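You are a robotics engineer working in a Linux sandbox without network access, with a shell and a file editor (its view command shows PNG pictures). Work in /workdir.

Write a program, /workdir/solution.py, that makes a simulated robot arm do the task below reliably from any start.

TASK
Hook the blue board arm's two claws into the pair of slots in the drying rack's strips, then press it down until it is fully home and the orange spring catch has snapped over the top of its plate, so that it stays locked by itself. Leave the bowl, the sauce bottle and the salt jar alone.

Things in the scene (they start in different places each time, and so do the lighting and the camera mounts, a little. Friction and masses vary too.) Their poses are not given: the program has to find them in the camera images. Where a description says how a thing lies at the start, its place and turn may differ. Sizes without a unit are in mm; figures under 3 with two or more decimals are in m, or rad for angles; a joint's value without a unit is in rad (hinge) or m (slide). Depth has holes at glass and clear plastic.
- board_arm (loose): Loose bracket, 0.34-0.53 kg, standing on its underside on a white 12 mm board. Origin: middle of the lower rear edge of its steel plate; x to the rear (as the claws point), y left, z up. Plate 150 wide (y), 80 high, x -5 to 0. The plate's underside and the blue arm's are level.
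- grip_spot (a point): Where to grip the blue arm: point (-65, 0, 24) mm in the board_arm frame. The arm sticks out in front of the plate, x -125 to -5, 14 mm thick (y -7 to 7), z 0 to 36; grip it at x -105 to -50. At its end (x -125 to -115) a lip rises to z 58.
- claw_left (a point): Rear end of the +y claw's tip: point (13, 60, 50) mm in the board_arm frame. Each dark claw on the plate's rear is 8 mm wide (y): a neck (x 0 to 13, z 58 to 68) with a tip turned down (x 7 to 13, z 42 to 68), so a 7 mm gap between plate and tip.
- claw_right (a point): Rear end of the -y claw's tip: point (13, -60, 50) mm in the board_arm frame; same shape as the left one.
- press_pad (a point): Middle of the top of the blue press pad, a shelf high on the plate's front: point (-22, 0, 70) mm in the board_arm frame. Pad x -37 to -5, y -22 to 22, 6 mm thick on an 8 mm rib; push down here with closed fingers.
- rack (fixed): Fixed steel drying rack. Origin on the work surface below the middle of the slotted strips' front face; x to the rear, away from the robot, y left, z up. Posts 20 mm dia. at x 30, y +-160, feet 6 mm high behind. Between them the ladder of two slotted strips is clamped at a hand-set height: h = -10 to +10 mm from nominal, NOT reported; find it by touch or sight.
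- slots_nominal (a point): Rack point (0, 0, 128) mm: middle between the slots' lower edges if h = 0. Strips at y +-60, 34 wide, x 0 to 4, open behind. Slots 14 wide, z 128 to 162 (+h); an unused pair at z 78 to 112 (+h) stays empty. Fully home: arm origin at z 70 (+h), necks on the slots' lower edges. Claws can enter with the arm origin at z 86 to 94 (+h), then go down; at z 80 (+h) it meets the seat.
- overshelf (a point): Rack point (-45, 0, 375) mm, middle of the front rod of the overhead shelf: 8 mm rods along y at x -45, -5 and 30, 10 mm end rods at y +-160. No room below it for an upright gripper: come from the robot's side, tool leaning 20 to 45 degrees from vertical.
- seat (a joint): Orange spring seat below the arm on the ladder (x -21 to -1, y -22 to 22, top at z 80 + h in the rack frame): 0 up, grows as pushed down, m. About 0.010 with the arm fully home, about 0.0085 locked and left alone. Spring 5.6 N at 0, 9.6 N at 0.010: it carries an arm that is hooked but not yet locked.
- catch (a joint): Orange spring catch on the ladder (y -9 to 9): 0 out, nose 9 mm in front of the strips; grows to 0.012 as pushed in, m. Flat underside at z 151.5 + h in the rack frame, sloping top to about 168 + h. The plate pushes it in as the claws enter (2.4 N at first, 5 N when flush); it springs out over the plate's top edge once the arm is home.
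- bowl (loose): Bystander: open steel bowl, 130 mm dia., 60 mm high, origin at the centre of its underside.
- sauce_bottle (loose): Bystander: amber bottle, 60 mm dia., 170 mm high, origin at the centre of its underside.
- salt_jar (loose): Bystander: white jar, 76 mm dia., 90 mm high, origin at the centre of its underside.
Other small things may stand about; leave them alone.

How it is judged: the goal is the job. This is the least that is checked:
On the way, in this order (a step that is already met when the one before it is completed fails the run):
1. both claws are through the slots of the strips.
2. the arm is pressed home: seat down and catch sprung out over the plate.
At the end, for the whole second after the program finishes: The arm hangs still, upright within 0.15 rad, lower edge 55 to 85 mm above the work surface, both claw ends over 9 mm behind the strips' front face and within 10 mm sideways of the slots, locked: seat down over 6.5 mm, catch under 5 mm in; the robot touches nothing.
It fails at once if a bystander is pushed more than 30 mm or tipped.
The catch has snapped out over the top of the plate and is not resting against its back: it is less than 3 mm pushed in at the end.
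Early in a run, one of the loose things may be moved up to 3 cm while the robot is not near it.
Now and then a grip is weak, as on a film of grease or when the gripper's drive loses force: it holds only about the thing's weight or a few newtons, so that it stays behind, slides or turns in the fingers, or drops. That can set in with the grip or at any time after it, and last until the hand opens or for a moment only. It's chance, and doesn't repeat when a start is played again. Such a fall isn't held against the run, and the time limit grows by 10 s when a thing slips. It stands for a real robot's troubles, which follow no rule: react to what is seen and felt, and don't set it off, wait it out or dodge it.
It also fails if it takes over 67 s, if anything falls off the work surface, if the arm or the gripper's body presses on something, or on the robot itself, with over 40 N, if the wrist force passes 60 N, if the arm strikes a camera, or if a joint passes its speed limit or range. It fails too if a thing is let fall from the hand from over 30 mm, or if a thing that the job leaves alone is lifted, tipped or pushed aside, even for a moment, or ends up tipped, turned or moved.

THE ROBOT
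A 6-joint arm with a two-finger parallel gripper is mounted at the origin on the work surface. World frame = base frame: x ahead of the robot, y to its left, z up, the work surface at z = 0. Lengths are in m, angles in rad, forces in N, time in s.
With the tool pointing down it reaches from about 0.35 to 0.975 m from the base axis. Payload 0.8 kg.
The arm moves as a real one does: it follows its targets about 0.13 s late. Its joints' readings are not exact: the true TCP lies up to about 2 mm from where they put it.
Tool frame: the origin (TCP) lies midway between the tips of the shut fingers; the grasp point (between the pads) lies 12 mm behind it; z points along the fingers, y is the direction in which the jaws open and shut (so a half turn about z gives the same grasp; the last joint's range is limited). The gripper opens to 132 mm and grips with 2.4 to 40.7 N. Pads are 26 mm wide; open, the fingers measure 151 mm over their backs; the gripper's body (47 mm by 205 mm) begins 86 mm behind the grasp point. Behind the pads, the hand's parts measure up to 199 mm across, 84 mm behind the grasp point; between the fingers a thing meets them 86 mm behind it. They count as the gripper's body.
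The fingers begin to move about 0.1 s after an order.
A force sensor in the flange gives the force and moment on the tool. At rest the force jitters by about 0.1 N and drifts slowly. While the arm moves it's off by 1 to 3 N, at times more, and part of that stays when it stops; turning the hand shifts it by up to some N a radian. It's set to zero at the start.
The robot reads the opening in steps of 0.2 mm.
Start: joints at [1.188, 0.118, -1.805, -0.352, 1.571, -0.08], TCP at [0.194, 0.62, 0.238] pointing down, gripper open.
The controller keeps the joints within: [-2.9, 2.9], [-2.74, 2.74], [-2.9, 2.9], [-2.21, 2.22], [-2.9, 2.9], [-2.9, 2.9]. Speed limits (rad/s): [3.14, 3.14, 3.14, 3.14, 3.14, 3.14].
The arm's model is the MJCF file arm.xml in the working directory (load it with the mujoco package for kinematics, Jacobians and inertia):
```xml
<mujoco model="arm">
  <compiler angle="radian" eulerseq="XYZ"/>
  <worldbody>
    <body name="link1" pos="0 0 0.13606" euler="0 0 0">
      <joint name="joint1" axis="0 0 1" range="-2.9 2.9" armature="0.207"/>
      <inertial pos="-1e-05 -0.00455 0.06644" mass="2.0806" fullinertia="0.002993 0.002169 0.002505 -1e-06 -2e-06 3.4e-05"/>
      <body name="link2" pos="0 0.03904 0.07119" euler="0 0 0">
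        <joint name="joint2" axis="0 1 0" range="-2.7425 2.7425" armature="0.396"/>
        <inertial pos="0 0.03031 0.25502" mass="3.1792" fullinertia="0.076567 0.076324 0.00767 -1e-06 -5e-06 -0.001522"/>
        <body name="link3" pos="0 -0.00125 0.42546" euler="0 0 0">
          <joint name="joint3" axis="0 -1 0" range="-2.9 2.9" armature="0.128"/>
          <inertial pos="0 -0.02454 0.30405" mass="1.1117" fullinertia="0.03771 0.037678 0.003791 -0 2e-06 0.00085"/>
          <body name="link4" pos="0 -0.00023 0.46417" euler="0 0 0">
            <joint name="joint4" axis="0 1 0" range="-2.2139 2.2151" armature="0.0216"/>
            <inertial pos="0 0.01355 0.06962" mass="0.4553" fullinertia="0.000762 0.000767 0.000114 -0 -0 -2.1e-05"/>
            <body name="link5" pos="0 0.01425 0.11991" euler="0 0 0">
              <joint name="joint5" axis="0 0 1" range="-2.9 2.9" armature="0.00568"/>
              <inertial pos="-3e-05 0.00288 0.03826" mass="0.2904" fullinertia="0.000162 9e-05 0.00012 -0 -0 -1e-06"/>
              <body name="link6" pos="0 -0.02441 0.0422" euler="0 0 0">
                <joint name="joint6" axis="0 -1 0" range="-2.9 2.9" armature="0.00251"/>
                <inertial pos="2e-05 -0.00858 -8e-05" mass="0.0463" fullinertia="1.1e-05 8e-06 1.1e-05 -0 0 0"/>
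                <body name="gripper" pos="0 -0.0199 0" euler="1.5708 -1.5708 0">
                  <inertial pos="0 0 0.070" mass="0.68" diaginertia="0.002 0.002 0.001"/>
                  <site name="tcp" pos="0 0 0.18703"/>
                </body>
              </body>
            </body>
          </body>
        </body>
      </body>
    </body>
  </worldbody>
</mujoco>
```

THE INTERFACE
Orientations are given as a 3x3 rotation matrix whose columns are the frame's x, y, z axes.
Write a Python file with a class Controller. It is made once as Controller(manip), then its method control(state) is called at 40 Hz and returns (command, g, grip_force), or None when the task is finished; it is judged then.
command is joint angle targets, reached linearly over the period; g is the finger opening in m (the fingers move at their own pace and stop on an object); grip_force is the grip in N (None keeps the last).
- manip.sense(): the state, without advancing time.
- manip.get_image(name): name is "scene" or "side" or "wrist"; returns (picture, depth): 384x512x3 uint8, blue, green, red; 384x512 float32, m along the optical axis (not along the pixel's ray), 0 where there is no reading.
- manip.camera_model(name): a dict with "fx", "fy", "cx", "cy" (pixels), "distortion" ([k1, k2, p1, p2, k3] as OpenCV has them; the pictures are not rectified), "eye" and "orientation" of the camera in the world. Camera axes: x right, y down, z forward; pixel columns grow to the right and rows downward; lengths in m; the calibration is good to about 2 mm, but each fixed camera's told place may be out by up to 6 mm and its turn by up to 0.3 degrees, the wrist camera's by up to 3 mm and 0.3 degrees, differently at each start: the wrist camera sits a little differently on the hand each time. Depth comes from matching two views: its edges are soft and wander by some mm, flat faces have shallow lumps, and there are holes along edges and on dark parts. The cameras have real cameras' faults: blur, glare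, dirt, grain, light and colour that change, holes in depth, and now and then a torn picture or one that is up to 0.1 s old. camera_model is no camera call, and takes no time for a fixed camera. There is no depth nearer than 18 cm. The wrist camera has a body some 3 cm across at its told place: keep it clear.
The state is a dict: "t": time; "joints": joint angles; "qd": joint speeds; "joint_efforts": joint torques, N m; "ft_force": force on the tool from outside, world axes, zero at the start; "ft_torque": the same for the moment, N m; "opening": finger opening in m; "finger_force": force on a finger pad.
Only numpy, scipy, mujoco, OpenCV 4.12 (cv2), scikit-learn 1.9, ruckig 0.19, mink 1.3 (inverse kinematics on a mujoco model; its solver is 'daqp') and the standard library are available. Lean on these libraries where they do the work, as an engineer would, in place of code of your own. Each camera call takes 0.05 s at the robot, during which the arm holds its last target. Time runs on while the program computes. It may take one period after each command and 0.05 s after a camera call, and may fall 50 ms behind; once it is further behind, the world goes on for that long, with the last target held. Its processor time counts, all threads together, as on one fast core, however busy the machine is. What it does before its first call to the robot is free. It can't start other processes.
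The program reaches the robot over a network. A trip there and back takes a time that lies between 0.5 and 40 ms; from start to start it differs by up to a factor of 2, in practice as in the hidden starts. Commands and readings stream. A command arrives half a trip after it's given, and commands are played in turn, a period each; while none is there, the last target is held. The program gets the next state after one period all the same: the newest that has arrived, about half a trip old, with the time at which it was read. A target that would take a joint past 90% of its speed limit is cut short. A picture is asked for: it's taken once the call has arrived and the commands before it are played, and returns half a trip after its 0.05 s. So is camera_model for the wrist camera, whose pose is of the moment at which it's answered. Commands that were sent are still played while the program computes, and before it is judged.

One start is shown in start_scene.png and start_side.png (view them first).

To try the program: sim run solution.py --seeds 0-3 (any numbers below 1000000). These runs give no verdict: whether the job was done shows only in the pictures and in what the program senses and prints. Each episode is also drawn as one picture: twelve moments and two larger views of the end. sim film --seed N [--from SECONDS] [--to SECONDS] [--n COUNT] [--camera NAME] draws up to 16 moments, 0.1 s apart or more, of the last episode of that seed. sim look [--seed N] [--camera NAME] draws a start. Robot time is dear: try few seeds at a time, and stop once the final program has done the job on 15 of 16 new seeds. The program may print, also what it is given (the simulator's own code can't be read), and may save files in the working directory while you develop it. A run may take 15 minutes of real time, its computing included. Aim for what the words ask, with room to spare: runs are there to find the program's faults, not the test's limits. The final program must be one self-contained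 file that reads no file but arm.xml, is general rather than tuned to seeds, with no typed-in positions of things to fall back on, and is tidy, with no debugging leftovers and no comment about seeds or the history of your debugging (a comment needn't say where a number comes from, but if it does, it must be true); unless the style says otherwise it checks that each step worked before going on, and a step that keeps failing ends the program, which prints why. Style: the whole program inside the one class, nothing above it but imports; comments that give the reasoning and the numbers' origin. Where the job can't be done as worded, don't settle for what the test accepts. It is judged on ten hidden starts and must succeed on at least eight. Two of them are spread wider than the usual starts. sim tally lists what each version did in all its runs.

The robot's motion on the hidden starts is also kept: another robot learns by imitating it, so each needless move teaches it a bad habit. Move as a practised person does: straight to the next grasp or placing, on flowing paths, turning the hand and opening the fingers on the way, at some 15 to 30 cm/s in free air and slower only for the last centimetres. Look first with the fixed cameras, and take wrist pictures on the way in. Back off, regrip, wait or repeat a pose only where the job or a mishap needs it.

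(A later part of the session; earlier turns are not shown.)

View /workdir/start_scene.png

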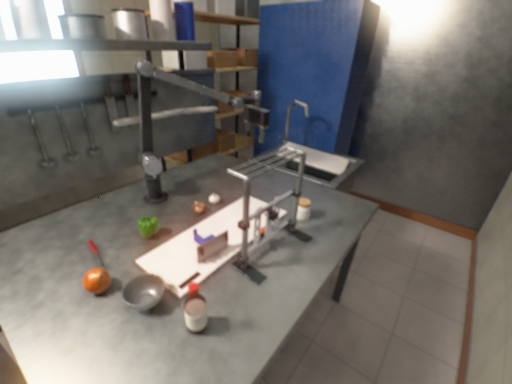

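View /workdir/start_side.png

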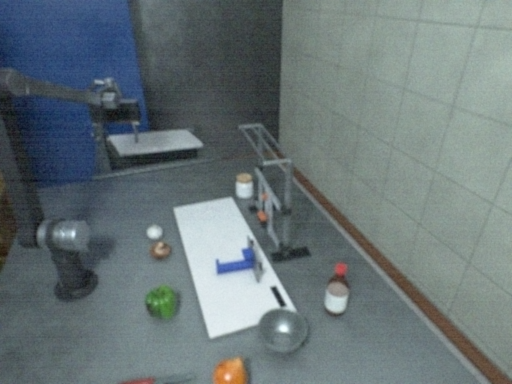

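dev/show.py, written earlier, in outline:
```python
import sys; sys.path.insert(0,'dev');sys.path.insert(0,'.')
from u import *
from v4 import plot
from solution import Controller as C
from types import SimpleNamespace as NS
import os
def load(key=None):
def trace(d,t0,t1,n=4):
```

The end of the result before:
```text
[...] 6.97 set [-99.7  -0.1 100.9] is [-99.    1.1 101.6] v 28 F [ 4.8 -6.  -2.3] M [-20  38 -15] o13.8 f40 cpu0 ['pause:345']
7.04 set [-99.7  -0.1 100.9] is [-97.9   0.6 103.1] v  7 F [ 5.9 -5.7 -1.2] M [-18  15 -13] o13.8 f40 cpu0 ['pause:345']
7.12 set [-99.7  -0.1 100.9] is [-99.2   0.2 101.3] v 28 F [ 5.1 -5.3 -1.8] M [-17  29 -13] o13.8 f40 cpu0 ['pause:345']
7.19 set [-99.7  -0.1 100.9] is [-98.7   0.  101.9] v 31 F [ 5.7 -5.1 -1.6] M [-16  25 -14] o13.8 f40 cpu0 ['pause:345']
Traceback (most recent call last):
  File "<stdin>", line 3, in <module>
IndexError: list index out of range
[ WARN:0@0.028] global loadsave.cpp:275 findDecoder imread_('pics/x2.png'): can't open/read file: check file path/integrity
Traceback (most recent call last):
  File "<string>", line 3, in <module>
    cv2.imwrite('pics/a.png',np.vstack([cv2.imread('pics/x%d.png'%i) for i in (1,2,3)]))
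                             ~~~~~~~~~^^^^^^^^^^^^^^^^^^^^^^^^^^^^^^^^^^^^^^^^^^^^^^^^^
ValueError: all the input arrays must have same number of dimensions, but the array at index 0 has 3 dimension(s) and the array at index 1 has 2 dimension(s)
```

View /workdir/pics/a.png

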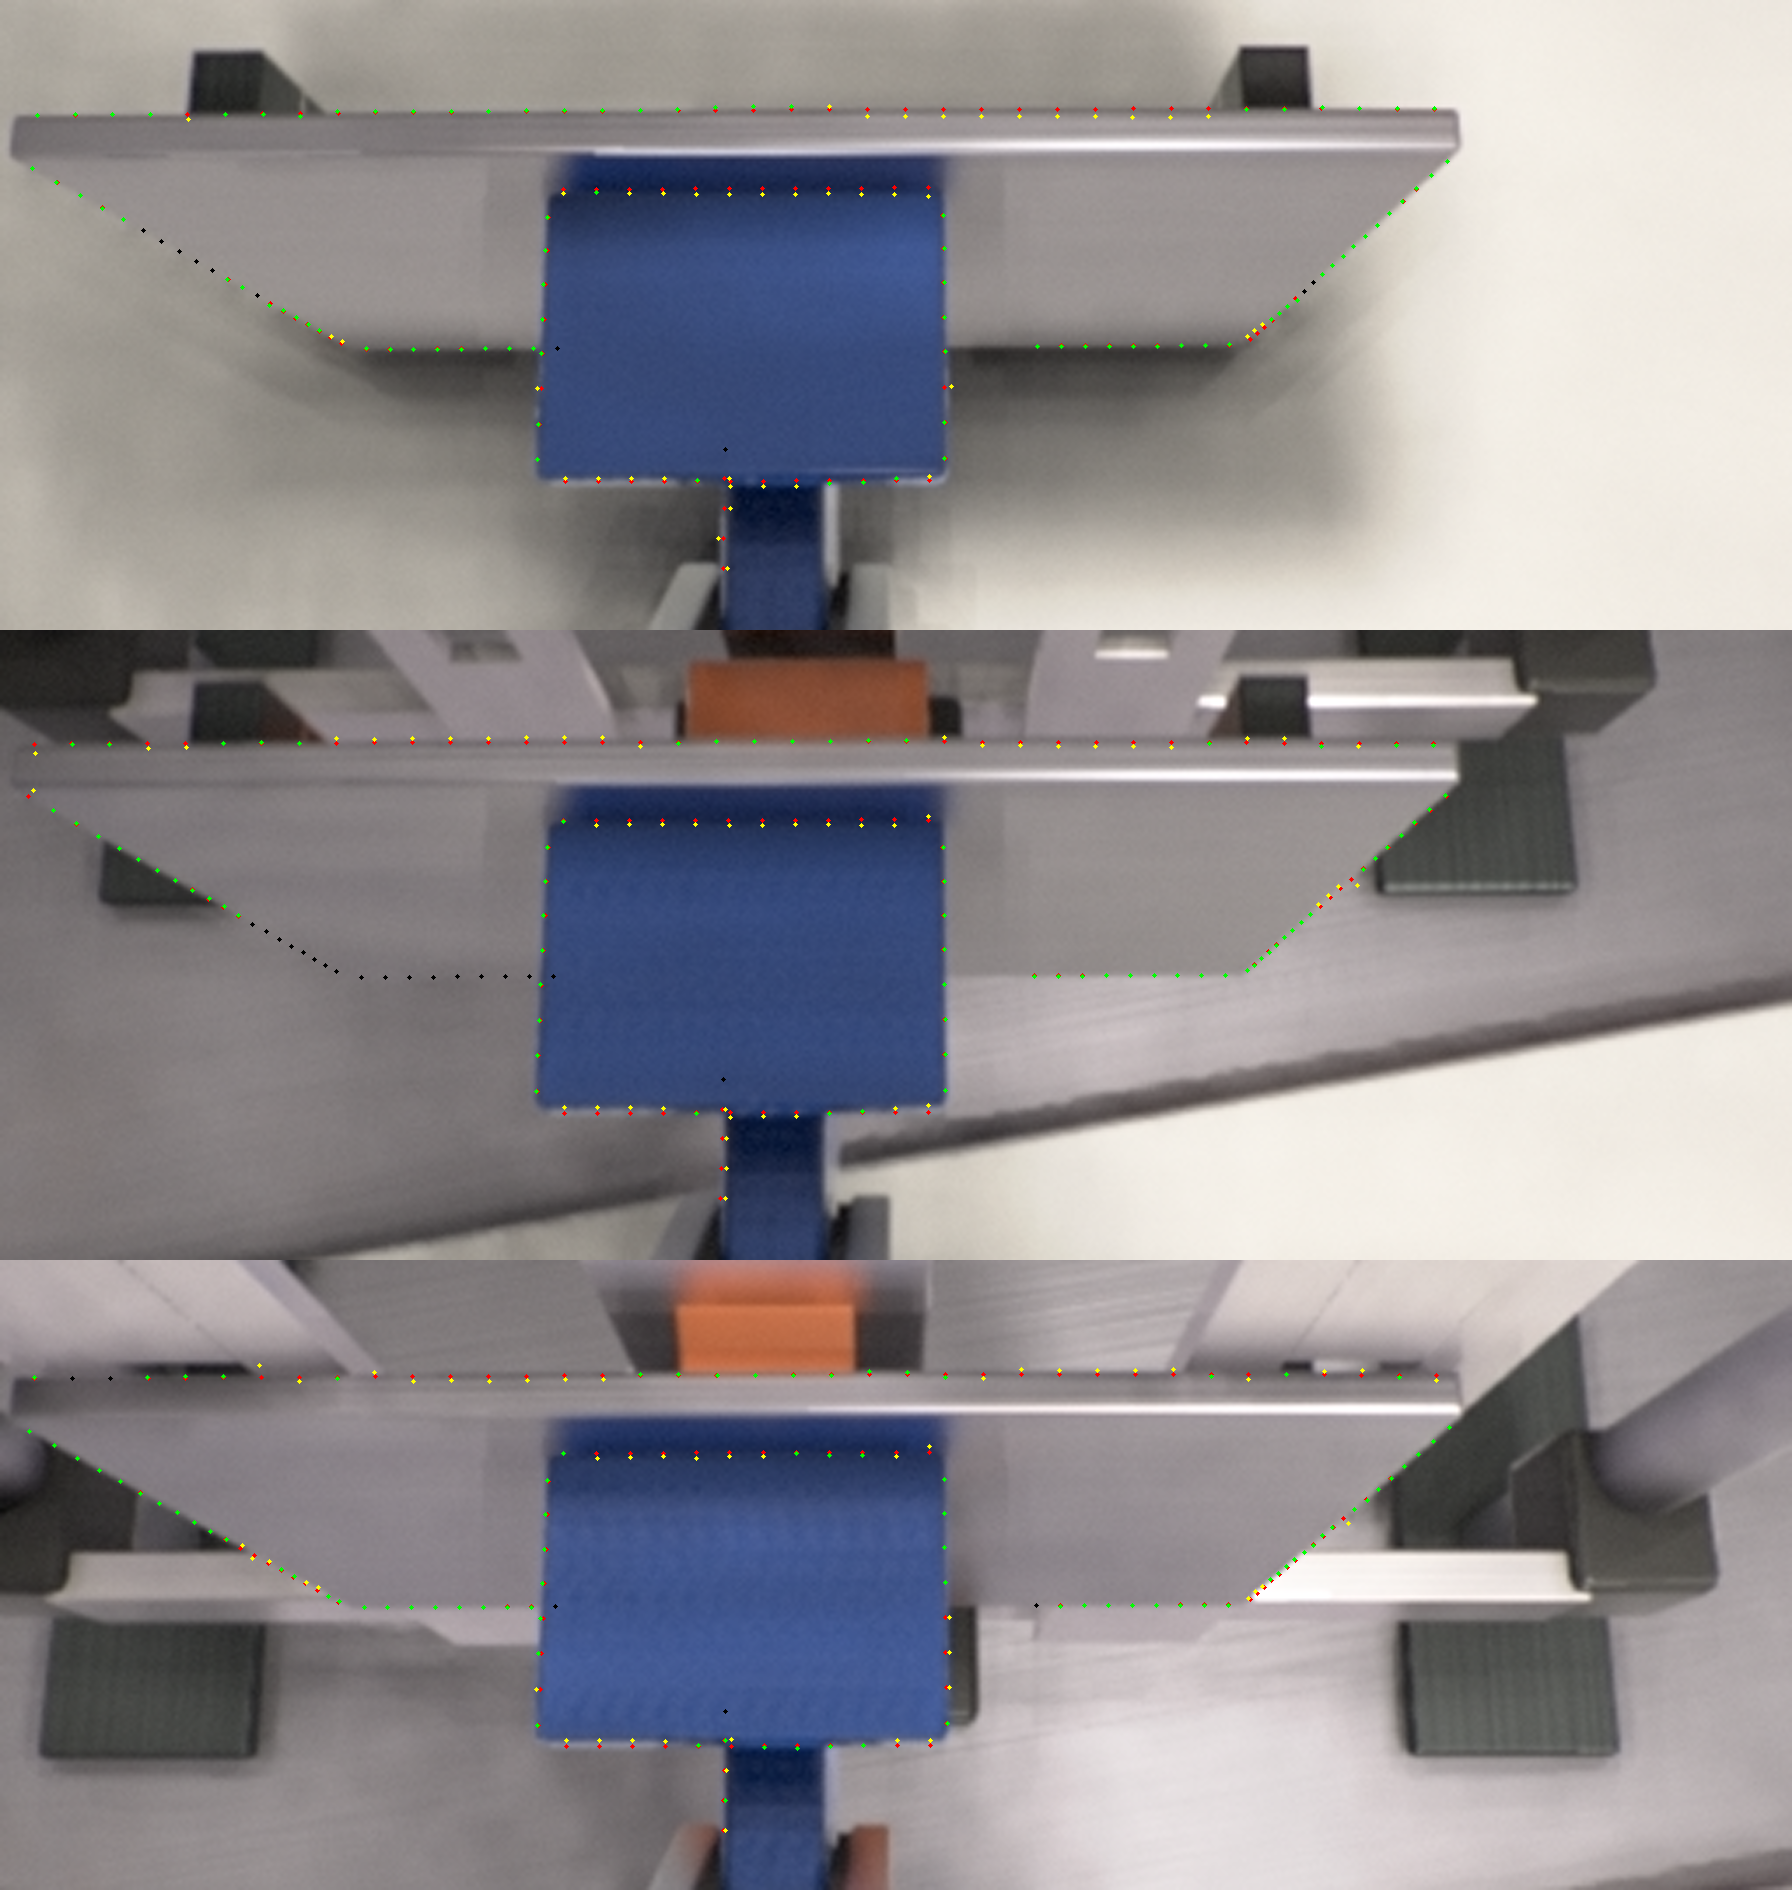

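```bash
cd /workdir; python - <<E
import sys; sys.path.insert(0,'dev')
from show import *
d=pickle.load(open('data/x2.pkl','rb'));trace(d,4.1,5.3,1);sheet(d,'pics/x2.png',[-4,-3,-2])
cv2.imwrite('pics/a.png',np.vstack([cv2.imread('pics/x%d.png'%i) for i in (1,2,3)]))
E
```

View /workdir/pics/a.png

View /workdir/pics/film_12_0.png

```text
4.10 set [-285.4  189.5   15.4] is [-286.2  189.    17.1] v 25 F [ 5.7 -5.6  2.3] M [-17   3 -13] o40.3 f0 cpu0 ['job:116']
4.12 set [-285.4  189.5   15.4] is [-286.2  188.9   16.6] v 19 F [ 5.8 -5.8  2.4] M [-19   3 -14] o40.2 f0 cpu1 ['job:116']
4.15 set [-285.4  189.5   15.4] is [-286.2  188.8   16.2] v 15 F [ 5.5 -5.1  2.5] M [-17   3 -13] o40.2 f0 cpu0 ['job:116']
4.17 set [-285.4  189.5   15.4] is [-286.2  188.7   16. ] v 10 F [ 5.6 -5.2  2.5] M [-17   3 -13] o40.0 f0 cpu0 ['job:116']
4.20 set [-285.4  189.5   15.4] is [-286.2  188.7   15.8] v  7 F [ 5.7 -5.1  2.7] M [-17   3 -13] o39.7 f0 cpu0 ['job:116']
4.22 set [-285.4  189.5   15.4] is [-286.2  188.7   15.7] v  6 F [ 6.  -5.3  2.6] M [-15   0 -13] o37.7 f0 cpu0 ['job:116']
4.25 set [-285.4  189.5   15.4] is [-286.2  188.5   15.5] v  7 F [ 6.  -5.2  2.7] M [-16   0 -14] o34.3 f0 cpu1 ['job:116']
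4.28 set [-285.4  189.5   15.4] is [-286.2  188.4   15.4] v  7 F [ 6.1 -5.2  2.7] M [-17   1 -14] o30.3 f0 cpu0 ['job:116']
4.30 set [-285.4  189.5   15.4] is [-286.2  188.4   15.2] v  5 F [ 5.9 -5.2  2.4] M [-17   2 -14] o25.8 f0 cpu1 ['job:116']
4.33 set [-285.4  189.5   15.4] is [-286.2  188.3   15.1] v  5 F [ 5.5 -5.3  1.9] M [-17   3 -15] o20.9 f0 cpu1 ['job:116']
4.35 set [-285.4  189.5   15.4] is [-286.4  188.8   15. ] v 19 F [ 4.9 -5.9  2.3] M [-17  11 -13] o16.0 f0 cpu0 ['job:116']
4.38 set [-285.4  189.5   15.4] is [-286.4  189.1   15. ] v 14 F [ 4.7 -5.6  2.9] M [-14  15 -11] o13.8 f40 cpu28 ['job:117']
4.49 set [-285.4  189.5   15.5] is [-286.4  189.2   15. ] v  0 F [ 3.9 -6.2  3.6] M [-25  30 -16] o13.8 f40 cpu2 ['job:117']
4.52 set [-285.4  189.5   15.7] is [-286.4  189.2   15. ] v  0 F [ 3.9 -6.4  3.7] M [-25  31 -17] o13.8 f40 cpu0 ['job:117']
4.54 set [-285.4  189.5   16.1] is [-286.3  189.3   15. ] v  2 F [ 3.9 -6.2  4. ] M [-24  31 -17] o13.8 f40 cpu1 ['job:117']
4.57 set [-285.4  189.5   16.7] is [-286.2  189.3   15. ] v  4 F [ 4.4 -5.8  3. ] M [-21  21 -15] o13.9 f31 cpu0 ['job:117']
4.59 set [-285.3  189.5   17.6] is [-286.2  189.3   15. ] v  2 F [ 4.9 -5.7  2.4] M [-23  17 -16] o13.9 f22 cpu0 ['job:117']
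4.62 set [-285.3  189.5   17.6] is [-286.2  189.3   15. ] v  0 F [ 4.8 -6.2  2. ] M [-20  12 -15] o13.9 f19 cpu1 ['pause:345']
4.64 set [-285.3  189.5   17.6] is [-286.1  189.4   15. ] v  1 F [ 4.9 -6.   2.4] M [-23  18 -15] o13.9 f18 cpu0 ['pause:345']
4.67 set [-285.3  189.5   17.6] is [-286.1  189.4   15. ] v  0 F [ 4.8 -6.2  1.9] M [-22  17 -15] o13.9 f18 cpu1 ['pause:345']
4.69 set [-285.3  189.5   17.6] is [-286.1  189.4   15. ] v  0 F [ 4.6 -6.   2.2] M [-21  16 -14] o13.9 f18 cpu0 ['pause:345']
4.72 set [-285.3  189.5   17.6] is [-286.1  189.4   15. ] v  0 F [ 4.3 -5.9  3. ] M [-23  16 -14] o13.9 f18 cpu0 ['pause:345']
4.74 set [-285.3  189.5   17.6] is [-286.1  189.4   15. ] v  0 F [ 4.4 -6.   3. ] M [-20  13 -14] o13.9 f18 cpu0 ['pause:345']
4.77 set [-285.3  189.5   17.6] is [-286.1  189.4   15. ] v  0 F [ 4.6 -6.2  2.4] M [-19  11 -14] o13.9 f18 cpu0 ['pause:345']
4.79 set [-285.3  189.5   17.6] is [-286.1  189.4   15. ] v  0 F [ 5.  -6.   2.2] M [-17   9 -14] o13.9 f18 cpu1 ['pause:345']
4.82 set [-285.3  189.5   17.6] is [-286.1  189.4   15. ] v  0 F [ 5.5 -5.7  1.7] M [-15   4 -12] o13.9 f18 cpu1 ['pause:345']
4.84 set [-285.3  189.5   17.6] is [-286.1  189.5   15. ] v  1 F [ 5.6 -5.3  1.7] M [-15   4 -13] o13.9 f18 cpu1 ['pause:345']
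4.87 set [-285.3  189.5   17.6] is [-286.2  189.5   15. ] v  1 F [ 5.9 -5.6  1.2] M [-13   3 -12] o13.9 f18 cpu0 ['pause:345']
4.89 set [-285.3  189.5   17.6] is [-286.2  189.5   15. ] v  1 F [ 6.2 -5.3  0.5] M [-12   3 -12] o13.9 f18 cpu0 ['pause:345']
4.92 set [-285.3  189.5   17.6] is [-286.2  189.5   15.1] v  2 F [ 6.4 -5.   0.7] M [-11   3 -11] o13.9 f18 cpu0 ['pause:345']
4.94 set [-285.3  189.5   17.6] is [-286.3  189.5   15.1] v  3 F [ 6.3 -5.2  0.6] M [-12   7 -11] o13.9 f18 cpu0 ['pause:345']
4.97 set [-285.3  189.5   17.6] is [-286.4  189.5   15.1] v  3 F [ 6.1 -5.3  0.4] M [-13   9 -12] o13.9 f18 cpu0 ['pause:345']
4.99 set [-285.3  189.5   17.6] is [-286.4  189.5   15.3] v  5 F [ 6.2 -5.6  0.4] M [-17  10 -11] o13.9 f18 cpu0 ['pause:345']
5.02 set [-285.3  189.5   17.6] is [-286.3  189.5   15.5] v  7 F [ 5.7 -5.6  0.3] M [-17  14 -12] o13.9 f18 cpu0 ['pause:345']
5.04 set [-285.3  189.5   17.6] is [-286.2  189.5   15.7] v  9 F [ 5.6 -6.   0.4] M [-17  13 -13] o13.9 f18 cpu1 ['pause:345']
5.07 set [-285.3  189.5   17.6] is [-286.2  189.5   15.9] v  8 F [ 5.8 -5.7  0.1] M [-16  12 -13] o13.9 f18 cpu1 ['pause:345']
5.09 set [-285.3  189.5   17.6] is [-286.1  189.5   16. ] v  7 F [ 5.7 -5.4  0.2] M [-19  13 -12] o13.9 f18 cpu0 ['pause:345']
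5.12 set [-285.3  189.5   17.6] is [-286.   189.5   16.2] v  7 F [ 5.4 -5.6  0.4] M [-17  14 -14] o13.9 f18 cpu0 ['pause:345']
5.14 set [-285.3  189.5   17.6] is [-286.   189.5   16.4] v  7 F [ 5.4 -5.8 -0.2] M [-19  14 -14] o13.9 f18 cpu0 ['pause:345']
5.17 set [-285.3  189.5   17.6] is [-285.9  189.5   16.6] v  7 F [ 5.4 -6.4  0.3] M [-19  13 -13] o13.9 f18 cpu0 ['pause:345']
5.19 set [-285.3  189.5   17.6] is [-285.8  189.5   16.7] v  5 F [ 5.5 -6.1  0.5] M [-19  13 -13] o13.9 f18 cpu0 ['pause:345']
5.22 set [-285.3  189.5   17.6] is [-285.8  189.5   16.8] v  5 F [ 5.7 -5.9  0.8] M [-19  13 -14] o13.9 f18 cpu0 ['pause:345']
5.24 set [-285.3  189.5   17.6] is [-285.7  189.5   16.9] v  5 F [ 5.6 -5.8  0.6] M [-19  13 -13] o13.9 f18 cpu0 ['pause:345']
5.27 set [-285.3  189.5   17.6] is [-285.7  189.5   17. ] v  3 F [ 6.  -5.9  0.6] M [-20  13 -13] o13.9 f18 cpu1 ['pause:345']
5.29 set [-285.3  189.5   17.6] is [-285.7  189.5   17.1] v  4 F [ 5.6 -5.8  0.6] M [-19  13 -13] o13.9 f18 cpu0 ['pause:345']
```

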